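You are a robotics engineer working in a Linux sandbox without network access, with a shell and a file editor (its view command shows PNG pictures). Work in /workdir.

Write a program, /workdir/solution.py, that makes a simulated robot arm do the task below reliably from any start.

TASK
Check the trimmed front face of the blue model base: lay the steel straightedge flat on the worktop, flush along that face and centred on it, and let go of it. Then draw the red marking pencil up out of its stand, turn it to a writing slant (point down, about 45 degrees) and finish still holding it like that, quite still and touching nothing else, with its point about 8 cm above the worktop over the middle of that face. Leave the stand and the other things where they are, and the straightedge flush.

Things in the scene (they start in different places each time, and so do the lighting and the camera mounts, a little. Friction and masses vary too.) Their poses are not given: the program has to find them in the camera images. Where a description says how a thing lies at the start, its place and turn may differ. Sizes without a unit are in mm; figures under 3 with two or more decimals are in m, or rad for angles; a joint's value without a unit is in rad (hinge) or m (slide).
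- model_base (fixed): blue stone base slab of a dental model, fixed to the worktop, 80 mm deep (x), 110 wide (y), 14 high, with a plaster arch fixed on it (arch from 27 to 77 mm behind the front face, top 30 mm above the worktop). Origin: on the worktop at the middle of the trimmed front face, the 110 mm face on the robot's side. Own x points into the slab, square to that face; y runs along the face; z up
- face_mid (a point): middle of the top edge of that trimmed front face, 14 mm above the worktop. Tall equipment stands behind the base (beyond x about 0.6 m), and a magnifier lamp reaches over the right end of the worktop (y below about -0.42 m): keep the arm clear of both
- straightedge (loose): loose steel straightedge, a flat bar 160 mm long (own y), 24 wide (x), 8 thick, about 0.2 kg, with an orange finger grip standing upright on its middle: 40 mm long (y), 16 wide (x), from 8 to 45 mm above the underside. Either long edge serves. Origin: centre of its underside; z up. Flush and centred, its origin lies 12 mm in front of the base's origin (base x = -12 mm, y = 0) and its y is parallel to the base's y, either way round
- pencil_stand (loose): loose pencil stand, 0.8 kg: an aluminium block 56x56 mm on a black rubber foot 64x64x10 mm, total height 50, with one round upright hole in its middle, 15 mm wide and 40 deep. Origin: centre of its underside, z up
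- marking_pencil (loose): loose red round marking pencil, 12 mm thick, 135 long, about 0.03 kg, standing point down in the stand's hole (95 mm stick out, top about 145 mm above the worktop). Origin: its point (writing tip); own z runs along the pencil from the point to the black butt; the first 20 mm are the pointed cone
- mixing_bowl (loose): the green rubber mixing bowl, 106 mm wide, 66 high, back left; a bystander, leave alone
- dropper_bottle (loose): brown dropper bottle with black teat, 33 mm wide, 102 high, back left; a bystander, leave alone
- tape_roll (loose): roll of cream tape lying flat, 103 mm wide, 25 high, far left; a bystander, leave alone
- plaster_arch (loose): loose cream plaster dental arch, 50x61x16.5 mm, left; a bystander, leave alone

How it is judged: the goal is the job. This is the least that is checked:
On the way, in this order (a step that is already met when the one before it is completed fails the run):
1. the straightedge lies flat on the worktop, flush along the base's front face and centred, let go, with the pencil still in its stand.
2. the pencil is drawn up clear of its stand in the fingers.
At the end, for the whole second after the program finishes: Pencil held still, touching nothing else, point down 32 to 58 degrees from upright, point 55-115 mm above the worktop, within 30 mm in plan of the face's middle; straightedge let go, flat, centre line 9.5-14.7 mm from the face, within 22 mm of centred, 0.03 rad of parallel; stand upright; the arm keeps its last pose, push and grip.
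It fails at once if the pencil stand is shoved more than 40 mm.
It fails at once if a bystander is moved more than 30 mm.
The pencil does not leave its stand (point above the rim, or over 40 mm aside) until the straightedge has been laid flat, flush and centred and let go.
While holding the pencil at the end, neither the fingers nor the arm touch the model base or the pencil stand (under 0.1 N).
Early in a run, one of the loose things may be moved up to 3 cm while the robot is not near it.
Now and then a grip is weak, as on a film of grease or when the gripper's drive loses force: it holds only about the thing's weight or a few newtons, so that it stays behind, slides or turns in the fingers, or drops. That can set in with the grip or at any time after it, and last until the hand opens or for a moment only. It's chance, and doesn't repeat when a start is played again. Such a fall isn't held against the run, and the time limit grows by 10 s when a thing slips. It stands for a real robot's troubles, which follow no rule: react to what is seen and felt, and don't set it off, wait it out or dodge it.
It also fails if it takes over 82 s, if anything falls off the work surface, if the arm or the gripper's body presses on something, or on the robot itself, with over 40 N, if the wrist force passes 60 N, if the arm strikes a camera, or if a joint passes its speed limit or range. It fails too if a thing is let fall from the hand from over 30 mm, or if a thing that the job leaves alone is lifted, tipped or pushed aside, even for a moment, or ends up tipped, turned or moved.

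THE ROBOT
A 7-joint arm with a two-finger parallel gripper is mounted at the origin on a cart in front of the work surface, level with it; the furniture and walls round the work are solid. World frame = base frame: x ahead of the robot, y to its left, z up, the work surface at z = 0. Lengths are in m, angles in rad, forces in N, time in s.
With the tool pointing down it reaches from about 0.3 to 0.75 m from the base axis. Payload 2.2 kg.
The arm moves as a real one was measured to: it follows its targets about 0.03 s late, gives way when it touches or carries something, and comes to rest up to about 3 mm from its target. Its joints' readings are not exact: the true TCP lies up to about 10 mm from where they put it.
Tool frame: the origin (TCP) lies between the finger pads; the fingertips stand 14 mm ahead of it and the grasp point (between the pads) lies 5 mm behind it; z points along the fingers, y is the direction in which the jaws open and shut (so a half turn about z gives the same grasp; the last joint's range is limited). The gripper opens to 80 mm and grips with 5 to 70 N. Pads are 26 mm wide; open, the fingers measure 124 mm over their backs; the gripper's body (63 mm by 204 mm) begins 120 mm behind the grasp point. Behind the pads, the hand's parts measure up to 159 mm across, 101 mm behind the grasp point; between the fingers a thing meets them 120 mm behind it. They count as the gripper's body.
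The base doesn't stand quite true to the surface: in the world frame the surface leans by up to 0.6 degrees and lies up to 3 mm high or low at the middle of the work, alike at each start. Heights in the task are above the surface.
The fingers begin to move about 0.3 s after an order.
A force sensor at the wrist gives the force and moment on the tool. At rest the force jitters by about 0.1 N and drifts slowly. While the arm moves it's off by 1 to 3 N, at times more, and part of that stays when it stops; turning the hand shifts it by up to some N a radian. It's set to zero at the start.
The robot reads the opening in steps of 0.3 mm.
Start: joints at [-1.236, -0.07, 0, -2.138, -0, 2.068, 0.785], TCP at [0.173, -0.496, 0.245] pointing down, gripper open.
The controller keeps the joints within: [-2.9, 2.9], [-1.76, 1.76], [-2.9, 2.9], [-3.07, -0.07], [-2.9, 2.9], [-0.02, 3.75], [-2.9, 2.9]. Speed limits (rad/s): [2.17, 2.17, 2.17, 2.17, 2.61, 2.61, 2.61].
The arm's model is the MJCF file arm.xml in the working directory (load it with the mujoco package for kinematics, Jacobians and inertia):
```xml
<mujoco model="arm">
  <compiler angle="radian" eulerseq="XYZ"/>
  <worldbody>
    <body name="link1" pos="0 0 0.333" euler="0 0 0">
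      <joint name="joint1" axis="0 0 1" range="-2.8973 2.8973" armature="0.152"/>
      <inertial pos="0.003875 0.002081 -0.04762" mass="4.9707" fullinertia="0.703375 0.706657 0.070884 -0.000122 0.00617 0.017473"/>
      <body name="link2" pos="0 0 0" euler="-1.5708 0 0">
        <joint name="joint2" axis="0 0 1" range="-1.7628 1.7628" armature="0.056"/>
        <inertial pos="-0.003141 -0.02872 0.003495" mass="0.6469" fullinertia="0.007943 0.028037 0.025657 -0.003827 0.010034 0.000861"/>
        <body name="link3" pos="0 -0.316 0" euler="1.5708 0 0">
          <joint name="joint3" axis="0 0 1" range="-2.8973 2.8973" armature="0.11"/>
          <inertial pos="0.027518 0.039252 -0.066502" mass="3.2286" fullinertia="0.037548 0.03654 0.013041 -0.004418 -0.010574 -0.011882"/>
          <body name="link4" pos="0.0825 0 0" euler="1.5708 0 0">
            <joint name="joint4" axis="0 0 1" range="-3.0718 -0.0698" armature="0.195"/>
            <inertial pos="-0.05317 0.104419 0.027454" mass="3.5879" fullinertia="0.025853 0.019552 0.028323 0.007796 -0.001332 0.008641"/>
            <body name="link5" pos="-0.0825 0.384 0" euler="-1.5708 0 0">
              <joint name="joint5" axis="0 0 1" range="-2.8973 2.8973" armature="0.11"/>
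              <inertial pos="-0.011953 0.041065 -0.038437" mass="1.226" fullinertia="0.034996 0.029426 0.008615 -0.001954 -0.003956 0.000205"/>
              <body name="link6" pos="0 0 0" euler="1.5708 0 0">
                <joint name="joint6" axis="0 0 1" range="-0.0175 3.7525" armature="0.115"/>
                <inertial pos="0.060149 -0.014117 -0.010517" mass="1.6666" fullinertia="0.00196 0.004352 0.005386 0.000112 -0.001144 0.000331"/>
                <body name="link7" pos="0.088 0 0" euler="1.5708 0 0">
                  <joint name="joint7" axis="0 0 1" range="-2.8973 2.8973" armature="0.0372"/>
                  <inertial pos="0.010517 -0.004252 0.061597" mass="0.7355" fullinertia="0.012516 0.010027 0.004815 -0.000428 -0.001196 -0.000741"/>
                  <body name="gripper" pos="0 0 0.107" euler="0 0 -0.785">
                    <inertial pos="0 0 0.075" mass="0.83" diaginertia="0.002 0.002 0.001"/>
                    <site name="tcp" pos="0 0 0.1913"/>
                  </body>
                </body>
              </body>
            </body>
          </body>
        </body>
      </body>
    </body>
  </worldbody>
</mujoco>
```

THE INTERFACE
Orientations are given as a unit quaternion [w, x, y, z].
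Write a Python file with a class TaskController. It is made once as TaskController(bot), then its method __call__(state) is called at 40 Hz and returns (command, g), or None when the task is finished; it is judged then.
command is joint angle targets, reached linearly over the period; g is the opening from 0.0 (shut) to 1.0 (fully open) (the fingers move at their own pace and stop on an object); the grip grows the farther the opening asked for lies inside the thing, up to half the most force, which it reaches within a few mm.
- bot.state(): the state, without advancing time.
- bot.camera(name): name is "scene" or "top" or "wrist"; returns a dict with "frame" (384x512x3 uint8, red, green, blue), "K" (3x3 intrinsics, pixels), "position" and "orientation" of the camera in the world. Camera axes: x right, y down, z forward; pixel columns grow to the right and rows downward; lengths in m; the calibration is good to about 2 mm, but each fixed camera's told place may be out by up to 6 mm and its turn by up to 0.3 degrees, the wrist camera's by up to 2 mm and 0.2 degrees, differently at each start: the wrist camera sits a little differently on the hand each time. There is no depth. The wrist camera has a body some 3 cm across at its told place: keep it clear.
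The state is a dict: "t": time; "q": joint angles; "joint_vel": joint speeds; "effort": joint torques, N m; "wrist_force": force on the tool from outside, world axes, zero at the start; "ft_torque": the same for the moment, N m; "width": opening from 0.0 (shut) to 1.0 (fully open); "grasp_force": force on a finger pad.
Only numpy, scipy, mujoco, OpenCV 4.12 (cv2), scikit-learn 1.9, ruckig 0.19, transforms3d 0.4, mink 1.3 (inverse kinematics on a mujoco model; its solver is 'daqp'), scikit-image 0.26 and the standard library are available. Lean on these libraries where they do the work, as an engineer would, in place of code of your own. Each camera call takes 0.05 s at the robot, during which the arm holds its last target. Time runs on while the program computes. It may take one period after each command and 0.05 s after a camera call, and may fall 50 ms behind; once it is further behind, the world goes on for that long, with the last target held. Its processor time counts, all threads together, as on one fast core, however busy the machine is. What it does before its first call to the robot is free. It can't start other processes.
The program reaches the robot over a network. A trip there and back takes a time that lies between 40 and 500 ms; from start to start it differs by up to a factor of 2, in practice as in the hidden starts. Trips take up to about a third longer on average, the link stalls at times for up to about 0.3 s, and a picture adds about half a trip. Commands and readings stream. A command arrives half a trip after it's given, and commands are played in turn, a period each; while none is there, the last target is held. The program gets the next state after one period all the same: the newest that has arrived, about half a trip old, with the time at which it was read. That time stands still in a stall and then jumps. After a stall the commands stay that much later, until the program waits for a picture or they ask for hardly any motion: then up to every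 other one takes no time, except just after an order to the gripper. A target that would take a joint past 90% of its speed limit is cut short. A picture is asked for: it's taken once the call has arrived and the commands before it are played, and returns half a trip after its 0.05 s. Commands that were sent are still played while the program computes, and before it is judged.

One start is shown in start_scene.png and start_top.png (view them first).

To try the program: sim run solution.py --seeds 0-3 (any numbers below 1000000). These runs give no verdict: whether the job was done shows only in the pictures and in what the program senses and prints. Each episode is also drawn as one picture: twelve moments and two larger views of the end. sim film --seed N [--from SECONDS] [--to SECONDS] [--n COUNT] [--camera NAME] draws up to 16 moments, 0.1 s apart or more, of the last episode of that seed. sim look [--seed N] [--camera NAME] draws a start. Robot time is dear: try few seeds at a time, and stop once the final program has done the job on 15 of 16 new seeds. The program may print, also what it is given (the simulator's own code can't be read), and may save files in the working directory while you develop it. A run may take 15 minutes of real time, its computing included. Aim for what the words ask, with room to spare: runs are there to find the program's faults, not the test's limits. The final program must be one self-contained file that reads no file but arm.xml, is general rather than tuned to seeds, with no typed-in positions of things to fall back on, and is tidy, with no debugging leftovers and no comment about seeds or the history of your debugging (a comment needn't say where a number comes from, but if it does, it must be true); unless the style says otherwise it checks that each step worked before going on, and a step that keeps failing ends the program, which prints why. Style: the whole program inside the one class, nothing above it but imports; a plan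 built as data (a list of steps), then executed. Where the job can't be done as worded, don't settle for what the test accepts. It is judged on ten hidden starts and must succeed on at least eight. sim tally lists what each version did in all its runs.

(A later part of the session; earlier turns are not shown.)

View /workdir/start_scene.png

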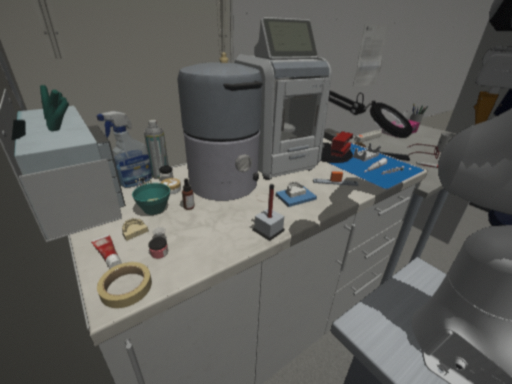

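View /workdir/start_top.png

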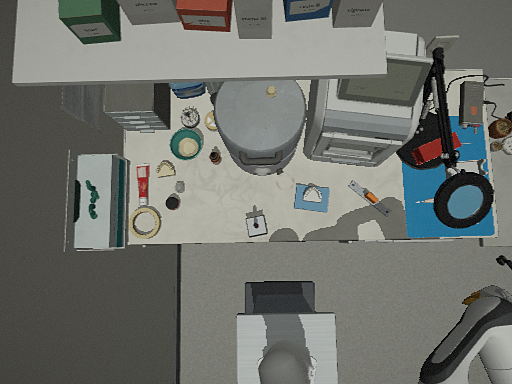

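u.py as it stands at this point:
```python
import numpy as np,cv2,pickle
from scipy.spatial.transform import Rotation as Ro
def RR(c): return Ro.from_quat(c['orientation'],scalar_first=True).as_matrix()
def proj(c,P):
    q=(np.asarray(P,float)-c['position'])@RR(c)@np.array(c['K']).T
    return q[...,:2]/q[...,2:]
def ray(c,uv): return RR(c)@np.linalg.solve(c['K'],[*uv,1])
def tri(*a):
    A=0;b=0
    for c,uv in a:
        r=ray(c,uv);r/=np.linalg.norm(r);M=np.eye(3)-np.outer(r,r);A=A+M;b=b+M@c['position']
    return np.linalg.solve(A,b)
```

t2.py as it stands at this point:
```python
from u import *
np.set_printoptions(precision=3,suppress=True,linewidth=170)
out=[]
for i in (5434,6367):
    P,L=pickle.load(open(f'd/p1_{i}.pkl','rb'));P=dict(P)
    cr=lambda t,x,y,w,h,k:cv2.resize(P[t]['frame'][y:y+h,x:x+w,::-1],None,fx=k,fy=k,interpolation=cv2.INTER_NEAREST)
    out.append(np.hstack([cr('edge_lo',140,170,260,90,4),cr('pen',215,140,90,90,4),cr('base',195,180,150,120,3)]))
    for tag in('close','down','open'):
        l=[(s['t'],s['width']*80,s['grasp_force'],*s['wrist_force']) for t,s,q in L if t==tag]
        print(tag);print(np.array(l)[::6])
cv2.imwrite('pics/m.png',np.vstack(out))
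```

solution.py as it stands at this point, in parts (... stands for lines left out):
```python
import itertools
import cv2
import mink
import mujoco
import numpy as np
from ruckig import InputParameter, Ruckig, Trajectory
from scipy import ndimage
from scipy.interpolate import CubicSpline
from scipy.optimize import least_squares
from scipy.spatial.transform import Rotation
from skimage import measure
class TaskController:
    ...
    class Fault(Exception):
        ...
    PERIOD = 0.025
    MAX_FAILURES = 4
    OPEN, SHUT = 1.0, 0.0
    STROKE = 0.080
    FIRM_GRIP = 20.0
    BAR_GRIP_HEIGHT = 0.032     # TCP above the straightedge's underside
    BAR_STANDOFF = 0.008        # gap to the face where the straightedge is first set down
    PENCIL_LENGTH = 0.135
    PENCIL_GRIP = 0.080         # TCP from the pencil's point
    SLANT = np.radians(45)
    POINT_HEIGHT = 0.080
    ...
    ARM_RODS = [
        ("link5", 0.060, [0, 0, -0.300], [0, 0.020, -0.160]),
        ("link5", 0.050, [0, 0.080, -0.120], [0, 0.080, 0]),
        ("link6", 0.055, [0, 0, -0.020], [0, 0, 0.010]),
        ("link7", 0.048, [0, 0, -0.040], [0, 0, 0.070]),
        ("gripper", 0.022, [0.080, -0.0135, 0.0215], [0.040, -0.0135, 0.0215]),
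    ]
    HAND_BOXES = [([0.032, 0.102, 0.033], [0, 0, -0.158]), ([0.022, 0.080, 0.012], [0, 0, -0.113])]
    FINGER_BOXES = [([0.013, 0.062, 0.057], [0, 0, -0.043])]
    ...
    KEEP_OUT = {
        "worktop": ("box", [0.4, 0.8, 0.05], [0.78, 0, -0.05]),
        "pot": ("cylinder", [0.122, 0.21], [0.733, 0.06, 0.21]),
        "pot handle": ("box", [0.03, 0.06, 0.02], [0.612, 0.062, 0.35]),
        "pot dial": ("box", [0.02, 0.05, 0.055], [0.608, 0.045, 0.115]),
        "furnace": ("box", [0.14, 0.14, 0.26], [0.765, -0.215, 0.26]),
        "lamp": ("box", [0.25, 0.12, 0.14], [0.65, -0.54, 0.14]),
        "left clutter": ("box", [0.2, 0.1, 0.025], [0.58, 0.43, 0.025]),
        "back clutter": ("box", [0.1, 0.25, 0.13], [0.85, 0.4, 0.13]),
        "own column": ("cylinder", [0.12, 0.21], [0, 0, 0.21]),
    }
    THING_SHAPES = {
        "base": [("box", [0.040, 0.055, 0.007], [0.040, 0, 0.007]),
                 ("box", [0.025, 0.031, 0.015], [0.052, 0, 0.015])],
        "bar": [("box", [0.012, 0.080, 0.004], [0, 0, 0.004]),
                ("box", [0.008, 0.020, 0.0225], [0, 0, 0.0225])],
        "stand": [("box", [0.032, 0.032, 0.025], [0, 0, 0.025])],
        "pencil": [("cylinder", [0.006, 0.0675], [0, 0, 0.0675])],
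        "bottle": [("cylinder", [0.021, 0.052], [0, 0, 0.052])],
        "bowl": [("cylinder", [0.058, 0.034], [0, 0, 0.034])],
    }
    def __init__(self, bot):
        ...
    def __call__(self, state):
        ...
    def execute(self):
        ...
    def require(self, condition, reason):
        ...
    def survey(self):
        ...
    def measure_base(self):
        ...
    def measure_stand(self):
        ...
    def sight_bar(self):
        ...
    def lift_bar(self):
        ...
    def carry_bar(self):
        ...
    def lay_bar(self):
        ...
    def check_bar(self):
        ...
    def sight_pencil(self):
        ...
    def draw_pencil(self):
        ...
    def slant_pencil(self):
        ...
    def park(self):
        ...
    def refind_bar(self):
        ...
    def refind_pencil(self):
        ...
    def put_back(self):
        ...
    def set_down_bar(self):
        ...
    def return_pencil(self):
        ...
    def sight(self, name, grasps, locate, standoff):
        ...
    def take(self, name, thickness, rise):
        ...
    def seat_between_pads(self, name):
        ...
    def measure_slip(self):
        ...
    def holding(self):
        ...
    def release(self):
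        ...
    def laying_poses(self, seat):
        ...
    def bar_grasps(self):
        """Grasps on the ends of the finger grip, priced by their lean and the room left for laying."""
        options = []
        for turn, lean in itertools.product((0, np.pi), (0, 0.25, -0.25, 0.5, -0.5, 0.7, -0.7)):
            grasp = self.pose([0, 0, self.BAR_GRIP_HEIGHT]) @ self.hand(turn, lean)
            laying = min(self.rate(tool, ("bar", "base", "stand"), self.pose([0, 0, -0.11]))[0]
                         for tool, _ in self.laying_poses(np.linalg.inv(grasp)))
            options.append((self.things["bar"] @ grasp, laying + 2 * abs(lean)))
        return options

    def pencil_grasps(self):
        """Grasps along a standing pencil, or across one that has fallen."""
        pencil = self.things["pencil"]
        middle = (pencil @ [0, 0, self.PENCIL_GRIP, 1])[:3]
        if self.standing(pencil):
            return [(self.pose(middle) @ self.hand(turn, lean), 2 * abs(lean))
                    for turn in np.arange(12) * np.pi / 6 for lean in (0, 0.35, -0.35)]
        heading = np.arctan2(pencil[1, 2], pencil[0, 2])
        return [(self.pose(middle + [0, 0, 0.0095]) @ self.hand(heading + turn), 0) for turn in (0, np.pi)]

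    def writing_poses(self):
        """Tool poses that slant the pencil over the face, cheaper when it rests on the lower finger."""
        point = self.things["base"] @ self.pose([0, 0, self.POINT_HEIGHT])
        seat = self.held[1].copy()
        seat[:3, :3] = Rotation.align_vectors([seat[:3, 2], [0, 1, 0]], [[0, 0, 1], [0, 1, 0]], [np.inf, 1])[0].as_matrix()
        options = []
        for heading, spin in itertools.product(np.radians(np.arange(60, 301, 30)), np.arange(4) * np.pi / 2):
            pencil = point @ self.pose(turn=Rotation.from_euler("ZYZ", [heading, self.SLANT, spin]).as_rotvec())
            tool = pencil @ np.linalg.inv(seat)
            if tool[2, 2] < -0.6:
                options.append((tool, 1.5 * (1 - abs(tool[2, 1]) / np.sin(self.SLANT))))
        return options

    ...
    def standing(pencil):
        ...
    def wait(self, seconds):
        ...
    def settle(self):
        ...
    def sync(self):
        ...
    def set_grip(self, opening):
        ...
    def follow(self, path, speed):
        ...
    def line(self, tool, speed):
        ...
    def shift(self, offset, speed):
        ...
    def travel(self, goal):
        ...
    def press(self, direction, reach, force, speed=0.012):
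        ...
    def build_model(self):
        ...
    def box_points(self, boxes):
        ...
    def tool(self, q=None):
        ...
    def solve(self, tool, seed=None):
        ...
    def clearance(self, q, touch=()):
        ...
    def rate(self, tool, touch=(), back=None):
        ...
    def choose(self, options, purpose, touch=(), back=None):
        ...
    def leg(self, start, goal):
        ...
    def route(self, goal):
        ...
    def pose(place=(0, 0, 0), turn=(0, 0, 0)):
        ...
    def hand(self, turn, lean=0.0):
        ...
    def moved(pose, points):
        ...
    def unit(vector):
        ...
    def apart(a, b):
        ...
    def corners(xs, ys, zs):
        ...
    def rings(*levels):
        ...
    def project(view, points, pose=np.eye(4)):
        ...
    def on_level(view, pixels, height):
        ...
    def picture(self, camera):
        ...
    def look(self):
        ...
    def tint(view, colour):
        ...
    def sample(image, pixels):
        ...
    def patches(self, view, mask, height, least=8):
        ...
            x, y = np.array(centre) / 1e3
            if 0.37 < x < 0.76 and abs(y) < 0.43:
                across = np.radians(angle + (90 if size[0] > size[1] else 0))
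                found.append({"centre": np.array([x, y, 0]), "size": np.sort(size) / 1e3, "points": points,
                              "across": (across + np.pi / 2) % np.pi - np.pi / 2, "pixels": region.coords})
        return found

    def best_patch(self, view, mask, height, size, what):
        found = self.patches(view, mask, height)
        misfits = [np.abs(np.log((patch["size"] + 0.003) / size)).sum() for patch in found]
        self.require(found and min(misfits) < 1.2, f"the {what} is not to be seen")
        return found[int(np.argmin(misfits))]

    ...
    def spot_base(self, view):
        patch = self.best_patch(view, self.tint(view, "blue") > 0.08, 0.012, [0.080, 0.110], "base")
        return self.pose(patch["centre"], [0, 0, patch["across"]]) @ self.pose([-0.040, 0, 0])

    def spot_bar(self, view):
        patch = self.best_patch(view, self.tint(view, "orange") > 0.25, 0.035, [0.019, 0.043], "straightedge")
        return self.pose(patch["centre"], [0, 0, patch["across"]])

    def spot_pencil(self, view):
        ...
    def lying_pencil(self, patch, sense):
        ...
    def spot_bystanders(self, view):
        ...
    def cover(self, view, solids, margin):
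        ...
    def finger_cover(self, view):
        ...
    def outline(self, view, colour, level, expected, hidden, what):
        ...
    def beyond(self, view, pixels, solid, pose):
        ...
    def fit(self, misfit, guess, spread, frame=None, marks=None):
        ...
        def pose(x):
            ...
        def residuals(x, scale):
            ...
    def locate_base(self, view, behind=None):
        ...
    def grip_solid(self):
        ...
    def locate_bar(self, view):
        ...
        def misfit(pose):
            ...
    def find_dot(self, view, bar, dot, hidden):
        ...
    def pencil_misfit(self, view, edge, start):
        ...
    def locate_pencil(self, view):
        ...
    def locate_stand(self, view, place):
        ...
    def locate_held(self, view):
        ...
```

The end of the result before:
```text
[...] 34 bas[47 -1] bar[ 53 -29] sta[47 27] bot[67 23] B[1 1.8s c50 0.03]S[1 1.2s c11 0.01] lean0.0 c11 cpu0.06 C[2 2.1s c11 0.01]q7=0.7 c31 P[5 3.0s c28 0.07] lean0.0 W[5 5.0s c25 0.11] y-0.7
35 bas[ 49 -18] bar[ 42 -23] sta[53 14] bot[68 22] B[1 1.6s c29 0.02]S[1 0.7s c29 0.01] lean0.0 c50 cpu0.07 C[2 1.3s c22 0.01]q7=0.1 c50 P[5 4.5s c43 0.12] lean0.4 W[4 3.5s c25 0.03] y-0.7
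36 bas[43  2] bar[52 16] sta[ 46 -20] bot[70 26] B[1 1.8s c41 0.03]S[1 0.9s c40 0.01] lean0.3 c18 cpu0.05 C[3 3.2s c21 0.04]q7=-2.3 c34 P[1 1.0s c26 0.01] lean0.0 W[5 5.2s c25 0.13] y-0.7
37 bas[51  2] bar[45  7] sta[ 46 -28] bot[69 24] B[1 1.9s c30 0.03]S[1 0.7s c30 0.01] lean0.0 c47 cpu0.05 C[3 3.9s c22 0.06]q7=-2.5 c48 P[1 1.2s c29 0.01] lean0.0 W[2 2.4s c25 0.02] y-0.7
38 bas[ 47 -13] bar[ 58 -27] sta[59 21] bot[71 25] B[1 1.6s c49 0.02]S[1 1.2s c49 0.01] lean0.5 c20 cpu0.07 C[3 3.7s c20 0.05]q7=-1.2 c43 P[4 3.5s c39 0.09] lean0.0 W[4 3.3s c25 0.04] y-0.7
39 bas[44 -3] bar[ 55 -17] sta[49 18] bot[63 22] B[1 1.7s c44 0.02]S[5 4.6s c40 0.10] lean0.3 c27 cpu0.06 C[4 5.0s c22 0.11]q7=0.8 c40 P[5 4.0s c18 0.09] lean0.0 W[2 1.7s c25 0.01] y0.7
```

```bash
cd /workdir; cat > ed.py <<'E'
class Ed:
    def __init__(s,f='solution.py'): s.f=f;s.s=open(f).read()
    def rep(s,a,b):
        assert s.s.count(a)==1,(s.s.count(a),a); s.s=s.s.replace(a,b)
    def between(s,a,b,new):
        i=s.s.index(a);j=s.s.index(b,i);s.s=s.s[:i]+new+s.s[j:]
    def save(s): open(s.f,'w').write(s.s)
E
python - <<'E'
from ed import Ed
e=Ed()
e.rep('''            options.append((self.things["bar"] @ grasp, laying + 2 * abs(lean)))
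''','''            for aside in (0, 0.012, -0.012):
                options.append((self.things["bar"] @ self.pose([0, aside, 0]) @ grasp, laying + 2 * abs(lean) + 80 * abs(aside)))
''')
e.rep('''priced by their lean and the room left for laying."""''','''priced by their lean and the room left for laying.

        In a tight spot the hand may stand off centre: the closing fingers then draw the bar under it.
        """''')
e.rep('for turn in np.arange(12) * np.pi / 6 for lean in (0, 0.35, -0.35)]','for turn in np.arange(24) * np.pi / 12 for lean in (0, 0.3, -0.3, 0.55, -0.55)]')
e.rep('np.arange(60, 301, 30)','np.arange(90, 271, 22.5)')
e.rep('options.append((tool, 1.5 * (1 - abs(tool[2, 1]) / np.sin(self.SLANT))))','options.append((tool, 1.5 * (1 - abs(tool[2, 1]) / np.sin(self.SLANT)) + 0.8 * (1 + np.cos(heading))))')
e.rep('''over the face, cheaper when it rests on the lower finger."""''','''over the face.

        Those are cheaper where it rests on the lower finger and points away from the worktop's edge.
        """''')
e.between('    def best_patch','    # -----','''    def best_patch(self, view, colour, level, height, size, what):
        """The most colourful patch of about the given size."""
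        excess = self.tint(view, colour) - level
        found = [patch for patch in self.patches(view, excess > 0, height)
                 if np.abs(np.log((patch["size"] + 0.003) / size)).sum() < 1.2]
        self.require(found, f"the {what} is not to be seen")
        return max(found, key=lambda patch: excess[tuple(patch["pixels"].T)].sum())

''')
e.rep('self.tint(view, "blue") > 0.08,','"blue", 0.08,');e.rep('self.tint(view, "orange") > 0.25,','"orange", 0.25,')
e.rep('''        found = [patch for patch in self.patches(view, excess > 0, height)
                 if np.abs''','''        found = [patch for patch in self.patches(view, excess > 0, height)
                 if abs(patch["centre"][1]) < 0.39 and np.abs''')
e.save()
E
OMP_NUM_THREADS=1 python t4.py | sed -E 's/ 0\.[0-9]+\]/]/g' | cut -c1-210
cat > dev_tail.py <<'E'


import pickle
np.set_printoptions(precision=4,suppress=True,linewidth=170)
_Base=TaskController
class TaskController(_Base):
    def __init__(s,bot):
        s.pics=[];s.log=[];s.tag='';s.id=None
        super().__init__(bot)
        def wrap(n,f):
            def g():
                s.tag=n;s.times.append('%s@%.1f'%(n[:2]+n.split()[-1][:3],s.state['t']));yield from f()
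            return g
        s.times=[]
        s.plan=[(n,wrap(n,f),r,b) for n,f,r,b in s.plan]
    def __call__(s,st):
        try: r=super().__call__(st)
        except Exception:
            import traceback;print(traceback.format_exc());r=None
        s.log.append((s.tag,st,s.q.copy()))
        if r is None:
            print('id',s.id,' '.join(s.times))
            if s.held:
                P=s.tool(st['q'])@s.held[1];print('final',(np.linalg.inv(s.things['base'])@P)[:3,3]*1e3,np.degrees(np.arccos(P[2,2])),'q',s.q.round(2))
            pickle.dump((s.pics,s.log),open('d/r_%s.pkl'%s.id,'wb'))
        return r
    def picture(s,c):
        v=super().picture(c)
        if s.id is None: s.id=int(v['rgb'].astype(int).sum()%100000)
        s.pics.append((s.tag,c,dict(v,rgb=v['rgb'].astype(np.uint8)),dict(s.things),s.held,s.state['t']));return v
    def measure_slip(s):
        b=s.held[1];r=yield from super().measure_slip();print('  slip',s.held[0],'%.1f'%(r*1e3),b[:3,3]*1e3,s.held[1][:3,3]*1e3,s.held[1][:3,2],'w %.1f F %.1f'%(s.state['width']*80,s.state['grasp_force']));return r
    def press(s,d,*a,**k):
        p=s.tool()[:3,3];r=yield from super().press(d,*a,**k);print('  press',d.round(1),r,'%.1f'%((s.tool()[:3,3]-p)@d*1e3),'F',s.state['wrist_force'].round(1));return r
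E
cat > dev.sh <<'E'
cat solution.py dev_tail.py $2 > dev.py; sim run dev.py --seeds $1
E
sh dev.sh 0
```

```text
0 bas[46 -1] bar[54 15] sta[ 54 -30] bot[63 24] B[1 1.8s c25]S[5 3.5s c20] lean0.3 c41 cpu0.08 C[3 2.4s c22]q7=1.4 c50 P[1 1.2s c42] lean0.3 W[4 5.8s c18] y-0.7
1 bas[44 -4] bar[42 20] sta[ 56 -27] bot[64 21] B[1 1.7s c44]S[1 1.0s c44] lean0.0 c50 cpu0.06 C[3 3.0s c22]q7=0.4 c50 P[1 1.1s c33] lean0.3 W[2 1.9s c25] y-0.7
2 bas[50 -6] bar[54 22] sta[ 53 -22] bot[68 23] B[1 1.7s c50]S[1 1.1s c21] lean0.3 c33 cpu0.06 C[2 2.1s c21]q7=1.1 c50 P[1 0.9s c42] lean0.3  FAULT there is no clear path
3 bas[50 -4] bar[42 16] sta[ 53 -28] bot[63 22] B[1 1.8s c39]S[1 1.0s c36] lean0.0 c50 cpu0.05 C[2 3.0s c21]q7=-2.5 c50 P[1 1.1s c26] lean0.0 W[5 6.0s c25] y-0.7
4 bas[48  4] bar[50 16] sta[ 55 -20] bot[64 23] B[1 2.1s c30]S[5 4.3s c28] lean0.3 c28 cpu0.07 C[2 1.9s c21]q7=-1.6 c50 P[1 1.1s c42] lean0.3 W[2 2.2s c25] y-0.7
5 bas[53 -2] bar[ 48 -32] sta[44 33] bot[68 25] B[1 1.8s c50]S[1 1.2s c35] lean0.3 c21 cpu0.06 C[4 3.4s c21]q7=1.0 c42 P[1 1.3s c29] lean0.0 W[2 2.3s c25] y0.7
6 bas[46 -1] bar[ 52 -27] sta[51 17] bot[67 23] B[1 1.8s c50]S[1 1.2s c22] lean0.3 c27 cpu0.07 C[3 2.8s c21]q7=0.9 c50 P[4 2.8s c37] lean0.0 W[2 1.6s c25] y0.7
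7 bas[ 44 -10] bar[48 11] sta[ 55 -22] bot[69 22] B[1 1.6s c50]S[1 1.0s c23] lean0.0 c40 cpu0.06 C[3 2.9s c22]q7=0.7 c50 P[1 1.0s c39] lean0.3 W[4 5.4s c25] y-0.7
8 bas[42 -5] bar[ 50 -33] sta[47 24] bot[63 24] B[1 1.7s c50]S[1 1.2s c50] lean0.3 c36 cpu0.07 C[3 4.2s c22]q7=-2.6 c50 P[1 1.2s c32] lean0.0 W[4 5.2s c25] y-0.7
9 bas[49 -3] bar[ 51 -21] sta[53 11] bot[70 24] B[1 1.8s c50]S[1 0.9s c50] lean0.3 c50 cpu0.06 C[4 2.7s c22]q7=0.3 c50 P[1 0.9s c40] lean0.3 W[2 2.0s c15] y-0.7
10 bas[ 45 -19] bar[55 17] sta[ 50 -33] bot[67 23] B[1 1.5s c50]S[5 3.9s c42] lean0.3 c29 cpu0.07 C[3 3.2s c22]q7=0.4 c50 P[2 2.2s c25] lean0.0 W[4 4.5s c25] y-0.7
11 bas[ 46 -11] bar[ 48 -23] sta[46 11] bot[67 23] B[1 1.6s c50]S[1 1.0s c41] lean0.0 c41 cpu0.06 C[3 2.5s c22]q7=0.9 c50 P[2 1.6s c28] lean0.0 W[2 1.7s c25] y0.7
12 bas[ 44 -10] bar[63 22] sta[ 53 -33] bot[53 14] B[1 1.6s c50]S[5 4.0s c39] lean0.3 c25 cpu0.07 C[4 6.1s c14]q7=-2.4 c46 P[1 1.0s c42] lean0.3 W[4 5.7s c23] y-0.7
13 bas[53 -2] bar[51 16] sta[ 45 -31] bot[63 22] B[1 1.9s c50]S[1 1.2s c37] lean0.3 c49 cpu0.06 C[2 1.7s c22]q7=1.0 c37 P[1 1.2s c35] lean0.0 W[3 3.0s c25] y0.7
14 bas[49 -9] bar[ 43 -21] sta[47 29] bot[71 26] B[1 1.7s c36]S[1 0.8s c36] lean0.0 c50 cpu0.06 C[2 1.5s c22]q7=0.4 c50 P[5 3.3s c36] lean0.0 W[5 5.7s c25] y-0.7
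15 bas[42 -8] bar[ 48 -30] sta[53 22] bot[61 25] B[1 1.6s c50]S[1 1.0s c25] lean0.3 c22 cpu0.07 C[3 3.3s c22]q7=-2.3 c50 P[3 2.2s c27] lean0.0 W[2 2.1s c25] y-0.7
16 bas[ 54 -17] bar[54 22] sta[ 47 -28] bot[61 24] B[2 2.3s c36]S[5 4.2s c31] lean0.0 c31 cpu0.05 C[5 6.4s c8]q7=-2.6 c50 P[2 1.4s c41] lean0.0 W[2 2.1s c25] y-0.7
17 bas[49 -7] bar[ 53 -30] sta[57 18] bot[67 23] B[1 1.7s c50]S[5 5.8s c21] lean0.0 c21 cpu0.07 C[5 5.4s c21]q7=0.7 c49 P[5 3.7s c42] lean0.3 W[3 3.8s c25] y-0.7
18 bas[52 -6] bar[ 50 -29] sta[48 28] bot[65 22] B[1 1.8s c47]S[1 1.0s c32] lean0.0 c32 cpu0.06 C[4 3.2s c20]q7=0.9 c20 P[5 3.5s c20] lean0.0 W[2 2.1s c25] y0.7
19 bas[43  7] bar[ 49 -18] sta[53 26] bot[63 25] B[1 1.9s c38]S[5 3.5s c34] lean0.0 c34 cpu0.06 C[3 3.0s c22]q7=1.2 c50 P[4 2.7s c41] lean0.0 W[2 1.8s c25] y0.7
20 bas[44 -6] bar[ 47 -25] sta[54 23] bot[65 21] B[1 1.7s c50]S[1 1.1s c50] lean0.0 c50 cpu0.06 C[2 1.8s c21]q7=0.6 c50 P[4 2.9s c32] lean0.0 W[3 3.2s c25] y-0.7
21 bas[48 -4] bar[ 47 -16] sta[45 13] bot[64 25] B[1 1.8s c32]S[1 1.3s c32] lean0.0 c50 cpu0.06 C[2 1.8s c21]q7=1.0 c42 P[5 2.7s c40] lean0.0 W[2 1.8s c25] y0.7
22 bas[44 -8] bar[ 52 -25] sta[53 20] bot[63 27] B[1 1.6s c50]S[1 1.5s c20] lean0.3 c15 cpu0.08 C[3 2.7s c15]q7=-2.6 c46 P[2 1.8s c29] lean0.0 W[4 5.2s c25] y-0.7
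23 bas[47  2] bar[48 30] sta[ 47 -32] bot[63 20] B[1 2.1s c46] FAULT there is no room to g
24 bas[49 -5] bar[51 16] sta[ 47 -32] bot[66 24] B[1 1.7s c49]S[5 4.0s c35] lean0.0 c35 cpu0.06 C[2 1.8s c21]q7=-2.4 c50 P[1 1.1s c37] lean0.0 W[3 2.9s c25] y-0.7
25 bas[ 43 -11] bar[51  9] sta[ 53 -25] bot[68 27] B[1 1.6s c50]S[1 1.0s c45] lean0.3 c47 cpu0.06 C[2 2.6s c21]q7=-2.5 c50 P[1 0.9s c28] lean0.0 W[2 1.9s c25] y-0.7
26 bas[42 -4] bar[ 47 -26] sta[49 11] bot[69 24] B[1 1.7s c50]S[1 1.0s c50] lean0.0 c50 cpu0.06 C[3 2.3s c21]q7=0.5 c50 P[4 3.3s c41] lean0.0 W[4 4.9s c25] y-0.7
27 bas[ 50 -20] bar[51 21] sta[ 55 -34] bot[53 14] B[1 1.5s c50]S[5 4.0s c17] lean0.0 c19 cpu0.06 C[5 5.4s c15]q7=0.5 c40 P[1 1.3s c40] lean0.6 W[2 2.9s c18] y-0.7
28 bas[53 -2] bar[52 14] sta[ 52 -34] bot[63 21] B[1 1.9s c50]S[1 1.1s c27] lean0.3 c39 cpu0.05 C[4 3.2s c22]q7=1.3 c37 P[1 1.2s c37] lean0.3 W[3 3.9s c24] y0.7
29 bas[45  0] bar[50 23] sta[ 44 -32] bot[64 21] B[1 1.8s c24]S[5 3.5s c19] lean0.0 c41 cpu0.06 C[2 1.9s c21]q7=1.0 c50 P[1 1.7s c37] lean0.0 W[2 2.2s c25] y-0.7
30 bas[ 52 -10] bar[ 46 -17] sta[59 20] bot[67 22] B[1 1.7s c50]S[1 0.7s c50] lean0.0 c50 cpu0.06 C[2 1.3s c22]q7=0.5 c24 P[5 3.7s c24] lean0.3 W[4 4.0s c17] y-0.7
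31 bas[ 50 -13] bar[50  9] sta[ 46 -29] bot[68 23] B[1 1.6s c34]S[1 1.0s c46] lean0.3 c27 cpu0.06 C[4 3.1s c22]q7=0.3 c50 P[2 1.6s c41] lean0.0 W[2 2.0s c25] y-0.7
32 bas[48  2] bar[ 52 -18] sta[45 14] bot[61 21] B[1 1.9s c43]S[1 1.1s c28] lean0.3 c22 cpu0.07 C[3 2.7s c7]q7=1.1 c50 P[2 1.6s c36] lean0.0 W[2 1.8s c25] y0.7
33 bas[ 41 -10] bar[53 22] sta[ 50 -30] bot[65 22] B[1 1.6s c50]S[4 3.4s c18] lean0.0 c38 cpu0.05 C[2 2.4s c21]q7=0.7 c50 P[1 1.1s c29] lean0.0 W[2 2.1s c25] y0.7
34 bas[47 -1] bar[ 53 -29] sta[47 27] bot[67 23] B[1 1.8s c50]S[1 1.2s c17] lean0.0 c17 cpu0.07 C[2 2.1s c17]q7=0.7 c32 P[5 3.0s c29] lean0.0 W[4 4.3s c25] y-0.7
35 bas[ 49 -18] bar[ 42 -23] sta[53 14] bot[68 22] B[1 1.6s c29]S[1 0.7s c29] lean0.0 c50 cpu0.06 C[2 1.3s c22]q7=0.1 c50 P[1 1.2s c28] lean0.3 W[3 3.2s c25] y-0.7
36 bas[43  2] bar[52 16] sta[ 46 -20] bot[70 26] B[1 1.8s c41]S[1 0.9s c40] lean0.3 c18 cpu0.06 C[3 3.2s c21]q7=-2.3 c34 P[2 1.6s c34] lean0.0 W[2 2.1s c25] y-0.7
37 bas[51  2] bar[45  7] sta[ 46 -28] bot[69 24] B[1 1.9s c30]S[1 0.7s c30] lean0.0 c47 cpu0.05 C[3 3.9s c22]q7=-2.5 c48 P[1 1.2s c31] lean0.0 W[5 5.4s c25] y-0.7
38 bas[ 47 -13] bar[ 58 -27] sta[59 21] bot[71 25] B[1 1.6s c49]S[1 1.2s c49] lean0.5 c20 cpu0.09 C[3 3.7s c20]q7=-1.2 c43 P[4 3.5s c39] lean0.0 W[4 5.5s c25] y-0.7
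39 bas[44 -3] bar[ 55 -17] sta[49 18] bot[63 22] B[1 1.7s c44]S[5 4.6s c40] lean0.3 c27 cpu0.07 C[4 5.0s c22]q7=0.8 c40 P[5 4.0s c18] lean0.0 W[2 1.7s c25] y0.7
seed 0: ran (71.33 s, 2.17 s of it while the program computed)
  peaks (forces smoothed over 0.04 s; joint_speed as a share of its limit): {'wrist_N': 18.58, 'joint_speed': 0.76}
  printed:
      press [ 0.2 -0.  -1. ] False 12.0 F [-0.5  0.1 -0.9]
      slip bar 1.2 [-7.6235  0.     30.0802] [-8.6741 -0.0135 30.6074] [ 0.2672  0.0004 -0.9636] w 37.5 F 35.0
      press [-0. -0. -1.] True 5.9 F [-1.2 -0.   3. ]
      press [ 0.9 -0.3  0. ] True 9.6 F [-2.5 -0.5  1.9]
    21.9 s: straightedge flush: gap -0.0 mm, off centre 0.0 mm, skew -0.001 rad
    23.8 s: 'sight pencil' failed: the red patch does not match the pencil
    28.2 s: 'sight pencil' failed: the pencil is not in the wrist camera's view
      press [ 0.3 -0.1 -1. ] False 12.0 F [-0.7 -0.6 -0.5]
      slip pencil 4.5 [-27.3406   0.      74.0791] [-28.9438   1.3798  78.0407] [ 0.3419 -0.0014 -0.9398] w 9.2 F 35.0
    37.3 s: 'draw pencil' failed: the pencil slid 4 mm in the fingers
      press [ 0. -0. -1.] False 65.0 F [-0.8  0.  -0. ]
      press [ 0.3 -0.1 -1. ] False 12.0 F [-0.1 -0.3 -0.3]
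    47.3 s: 'draw pencil' failed: the grip is only 11 N
    50.3 s: 'sight pencil' failed: the red patch does not match the pencil
      press [ 0.3 -0.1 -1. ] False 12.0 F [ 0.2 -0.9  0. ]
      slip pencil 10.3 [-24.2646   0.      75.1581] [-29.5122   2.0315  83.7573] [ 0.3622 -0.0029 -0.9321] w 7.5 F 35.0
    59.9 s: 'draw pencil' failed: the pencil slid 10 mm in the fingers
      press [ 0. -0. -1.] False 65.0 F [ 0.1 -0.3 -0.2]
      press [ 0.3 -0.1 -1. ] False 12.0 F [-0.1 -0.6 -0.4]
    69.9 s: 'draw pencil' failed: the grip is only 20 N
    Giving up at 'draw pencil': it keeps failing
    id 15487 susur@0.0 mebas@0.2 mesta@2.7 sistr@2.7 listr@8.2 castr@12.2 lastr@14.8 chstr@21.4 sipen@21.9 sipen@25.4 sipen@29.8 drpen@32.2 sipen@42.5 drpen@43.9 sipen@49.5 sipen@51.7 drpen@54.8 sipen@65.1 drpen@66.7
    final [ 169.611  -253.8481    6.645 ] 2.1935496714833773 q [-0.53  0.27  0.   -2.27  0.    2.84  0.78]
seed 0 drawn, picture: /workdir/pics/film_4_0.png
1 run
```

```bash
cd /workdir; cat > show.py <<'E'
import sys;from u import *
P,L=pickle.load(open(f'd/r_{sys.argv[1]}.pkl','rb'))
key=sys.argv[2] if len(sys.argv)>2 else ''
ims=[]
for i,(tag,c,v,th,held,t) in enumerate(P):
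    if key not in tag or c!='wrist':continue
    im=cv2.resize(v['rgb'][110:384,130:400,::-1],None,fx=1.4,fy=1.4,interpolation=cv2.INTER_CUBIC)
    ims.append(cv2.putText(im,f'{i} {tag} {t:.1f}',(5,20),0,.6,(0,0,255),2))
ims+=[ims[0]*0]*(-len(ims)%5)
cv2.imwrite('pics/m.png',np.vstack([np.hstack(ims[i:i+5]) for i in range(0,len(ims),5)]))
E
python show.py 15487; python -c "
from u import *
np.set_printoptions(precision=2,suppress=True)
P,L=pickle.load(open('d/r_15487.pkl','rb'))
for t,s,q in L[::2]:
  if 34<s['t']<36 or 46<s['t']<48 or 56.5<s['t']<58.5: print('%.2f %.1f %.1f'%(s['t'],s['width']*80,s['grasp_force']),s['wrist_force'])
"
```

View /workdir/pics/m.png

```text
34.04 80.1 0.0 [-0.01 -0.13  1.24]
34.08 80.1 0.0 [-0.42 -0.15  0.88]
34.14 80.1 0.0 [ 0.07 -0.46 -0.14]
34.20 80.1 0.0 [-0.05 -0.29 -1.17]
34.24 80.1 0.0 [-0.16 -0.22 -0.96]
34.28 80.1 0.0 [-0.77  0.23 -0.26]
34.33 80.1 0.0 [-0.19  0.17 -0.38]
34.39 80.1 0.0 [-0.34 -0.27  0.04]
34.43 80.1 0.0 [-0.2   0.   -0.03]
34.50 80.1 0.0 [-0.12 -0.08  0.2 ]
34.54 80.1 0.0 [-0.29  0.21  0.11]
34.59 80.1 0.0 [-0.32 -0.11 -0.14]
34.64 78.4 0.0 [-0.11 -0.13  0.05]
34.92 52.2 0.0 [ 0.03 -0.04  0.09]
34.99 45.3 0.0 [-0.1   0.02 -0.06]
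35.03 41.2 0.0 [-0.26  0.05 -0.09]
35.09 35.5 0.0 [-0.07 -0.08  0.03]
35.14 30.3 0.0 [-0.12  0.09 -0.04]
35.19 25.6 0.0 [-0.14  0.01 -0.01]
35.24 20.5 0.0 [-0.21 -0.07  0.08]
35.29 15.7 0.0 [-0.26  0.04  0.01]
35.35 9.9 10.1 [-0.17 -0.    0.16]
35.40 9.2 35.0 [-0.31 -0.06 -0.08]
35.44 9.2 35.0 [-0.28 -0.13 -0.09]
35.48 9.2 35.0 [-0.29  0.01 -0.08]
35.53 9.2 35.0 [-0.26 -0.19 -0.05]
35.58 9.2 35.0 [-0.2  -0.09  0.05]
35.63 9.2 35.0 [-0.27 -0.16 -0.04]
35.68 9.2 35.0 [-0.3  -0.16 -0.18]
35.74 9.2 35.0 [-0.33 -0.19 -0.2 ]
35.80 9.2 35.0 [-0.23 -0.09 -0.13]
35.83 9.2 35.0 [-0.27  0.22 -0.51]
35.89 9.2 35.0 [-0.43  0.09 -0.56]
35.93 9.2 35.0 [-0.74  0.25 -0.64]
35.98 9.2 35.0 [-0.15  0.06 -0.62]
46.02 80.1 0.0 [-0.49  0.12 -0.11]
46.08 80.1 0.0 [-0.39  0.04  0.01]
46.12 80.1 0.0 [-0.52  0.    0.24]
46.17 80.1 0.0 [-0.31  0.07  0.04]
46.23 80.1 0.0 [-0.45  0.06  0.09]
46.27 80.1 0.0 [-0.35  0.11 -0.01]
46.33 80.1 0.0 [-0.41  0.14 -0.1 ]
46.38 78.4 0.0 [-0.31  0.05 -0.  ]
46.68 49.4 0.0 [-0.57  0.08 -0.07]
46.73 44.7 0.0 [-0.36 -0.01  0.  ]
46.78 39.5 0.0 [-0.42  0.22 -0.04]
46.85 33.1 0.0 [-0.43  0.06 -0.06]
46.89 29.0 0.0 [-0.43  0.05  0.06]
46.95 23.2 0.0 [-0.41  0.08 -0.14]
46.99 18.7 0.0 [-0.47  0.12 -0.11]
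47.04 14.0 0.0 [-0.35  0.1  -0.06]
47.09 9.2 27.0 [-0.75  0.09  0.18]
47.12 8.9 35.0 [-0.95  0.06  0.04]
47.19 8.9 35.0 [-0.63  0.06 -0.14]
47.24 7.8 26.2 [-0.75  0.05 -0.13]
47.29 10.6 4.4 [-0.56 -0.05 -0.09]
47.34 10.9 2.3 [-0.64 -0.01 -0.04]
47.39 10.9 2.1 [-0.63 -0.05  0.01]
47.42 10.9 2.1 [-0.5   0.09  0.04]
47.48 10.9 2.1 [-0.78  0.09  0.01]
47.53 10.9 2.1 [-0.62 -0.19 -0.06]
47.58 10.9 2.1 [-0.62  0.08  0.07]
47.63 10.9 2.1 [-0.63  0.02 -0.03]
47.67 10.9 2.1 [-0.59 -0.02 -0.07]
47.73 12.3 0.0 [-0.53  0.08 -0.08]
56.53 80.1 0.0 [-0.29  0.05  0.38]
56.57 80.1 0.0 [ 0.18 -0.15  0.52]
56.61 80.1 0.0 [-0.11  0.14  0.04]
56.67 80.1 0.0 [-0.07  0.44 -0.57]
56.73 80.1 0.0 [ 0.24 -0.86  0.03]
56.77 80.1 0.0 [ 0.18 -0.62 -0.53]
56.83 80.1 0.0 [-0.76 -0.26 -0.04]
56.88 80.1 0.0 [-0.43  0.24  0.22]
56.92 80.1 0.0 [-0.13  0.02  0.17]
56.98 80.1 0.0 [-0.34  0.04  0.3 ]
57.03 80.1 0.0 [-0.79  0.08  0.26]
57.07 80.1 0.0 [-0.67  0.28 -0.04]
57.12 80.1 0.0 [-0.54  0.07  0.16]
57.17 79.8 0.0 [-0.37  0.07  0.14]
57.23 76.7 0.0 [-0.29  0.04  0.01]
57.51 49.4 0.0 [-0.53  0.03  0.01]
57.55 45.3 0.0 [-0.42  0.06  0.18]
57.62 38.9 0.0 [-0.44  0.03 -0.01]
57.67 33.7 0.0 [-0.64 -0.03  0.13]
57.71 29.7 0.0 [-0.46 -0.08  0.02]
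57.77 23.9 0.0 [-0.31 -0.04  0.12]
57.82 18.7 0.0 [-0.38 -0.04  0.2 ]
57.87 14.0 0.0 [-0.41  0.1  -0.14]
57.92 9.2 16.3 [-0.4   0.05  0.13]
57.98 7.5 35.0 [-0.43  0.12  0.01]
58.01 7.5 35.0 [-0.39  0.19  0.06]
58.07 7.5 35.0 [-0.37  0.25  0.08]
58.12 7.5 35.0 [-0.43  0.18  0.1 ]
58.17 7.5 35.0 [-0.48  0.1   0.12]
58.22 7.5 35.0 [-0.41  0.13  0.17]
58.27 7.5 35.0 [-0.41  0.2   0.06]
58.32 7.5 35.0 [-0.38  0.1   0.15]
58.38 7.5 35.0 [-0.37  0.24 -0.08]
58.42 7.5 35.0 [-0.36  0.3  -0.23]
58.47 7.5 35.0 [-0.41  0.08 -0.61]
```

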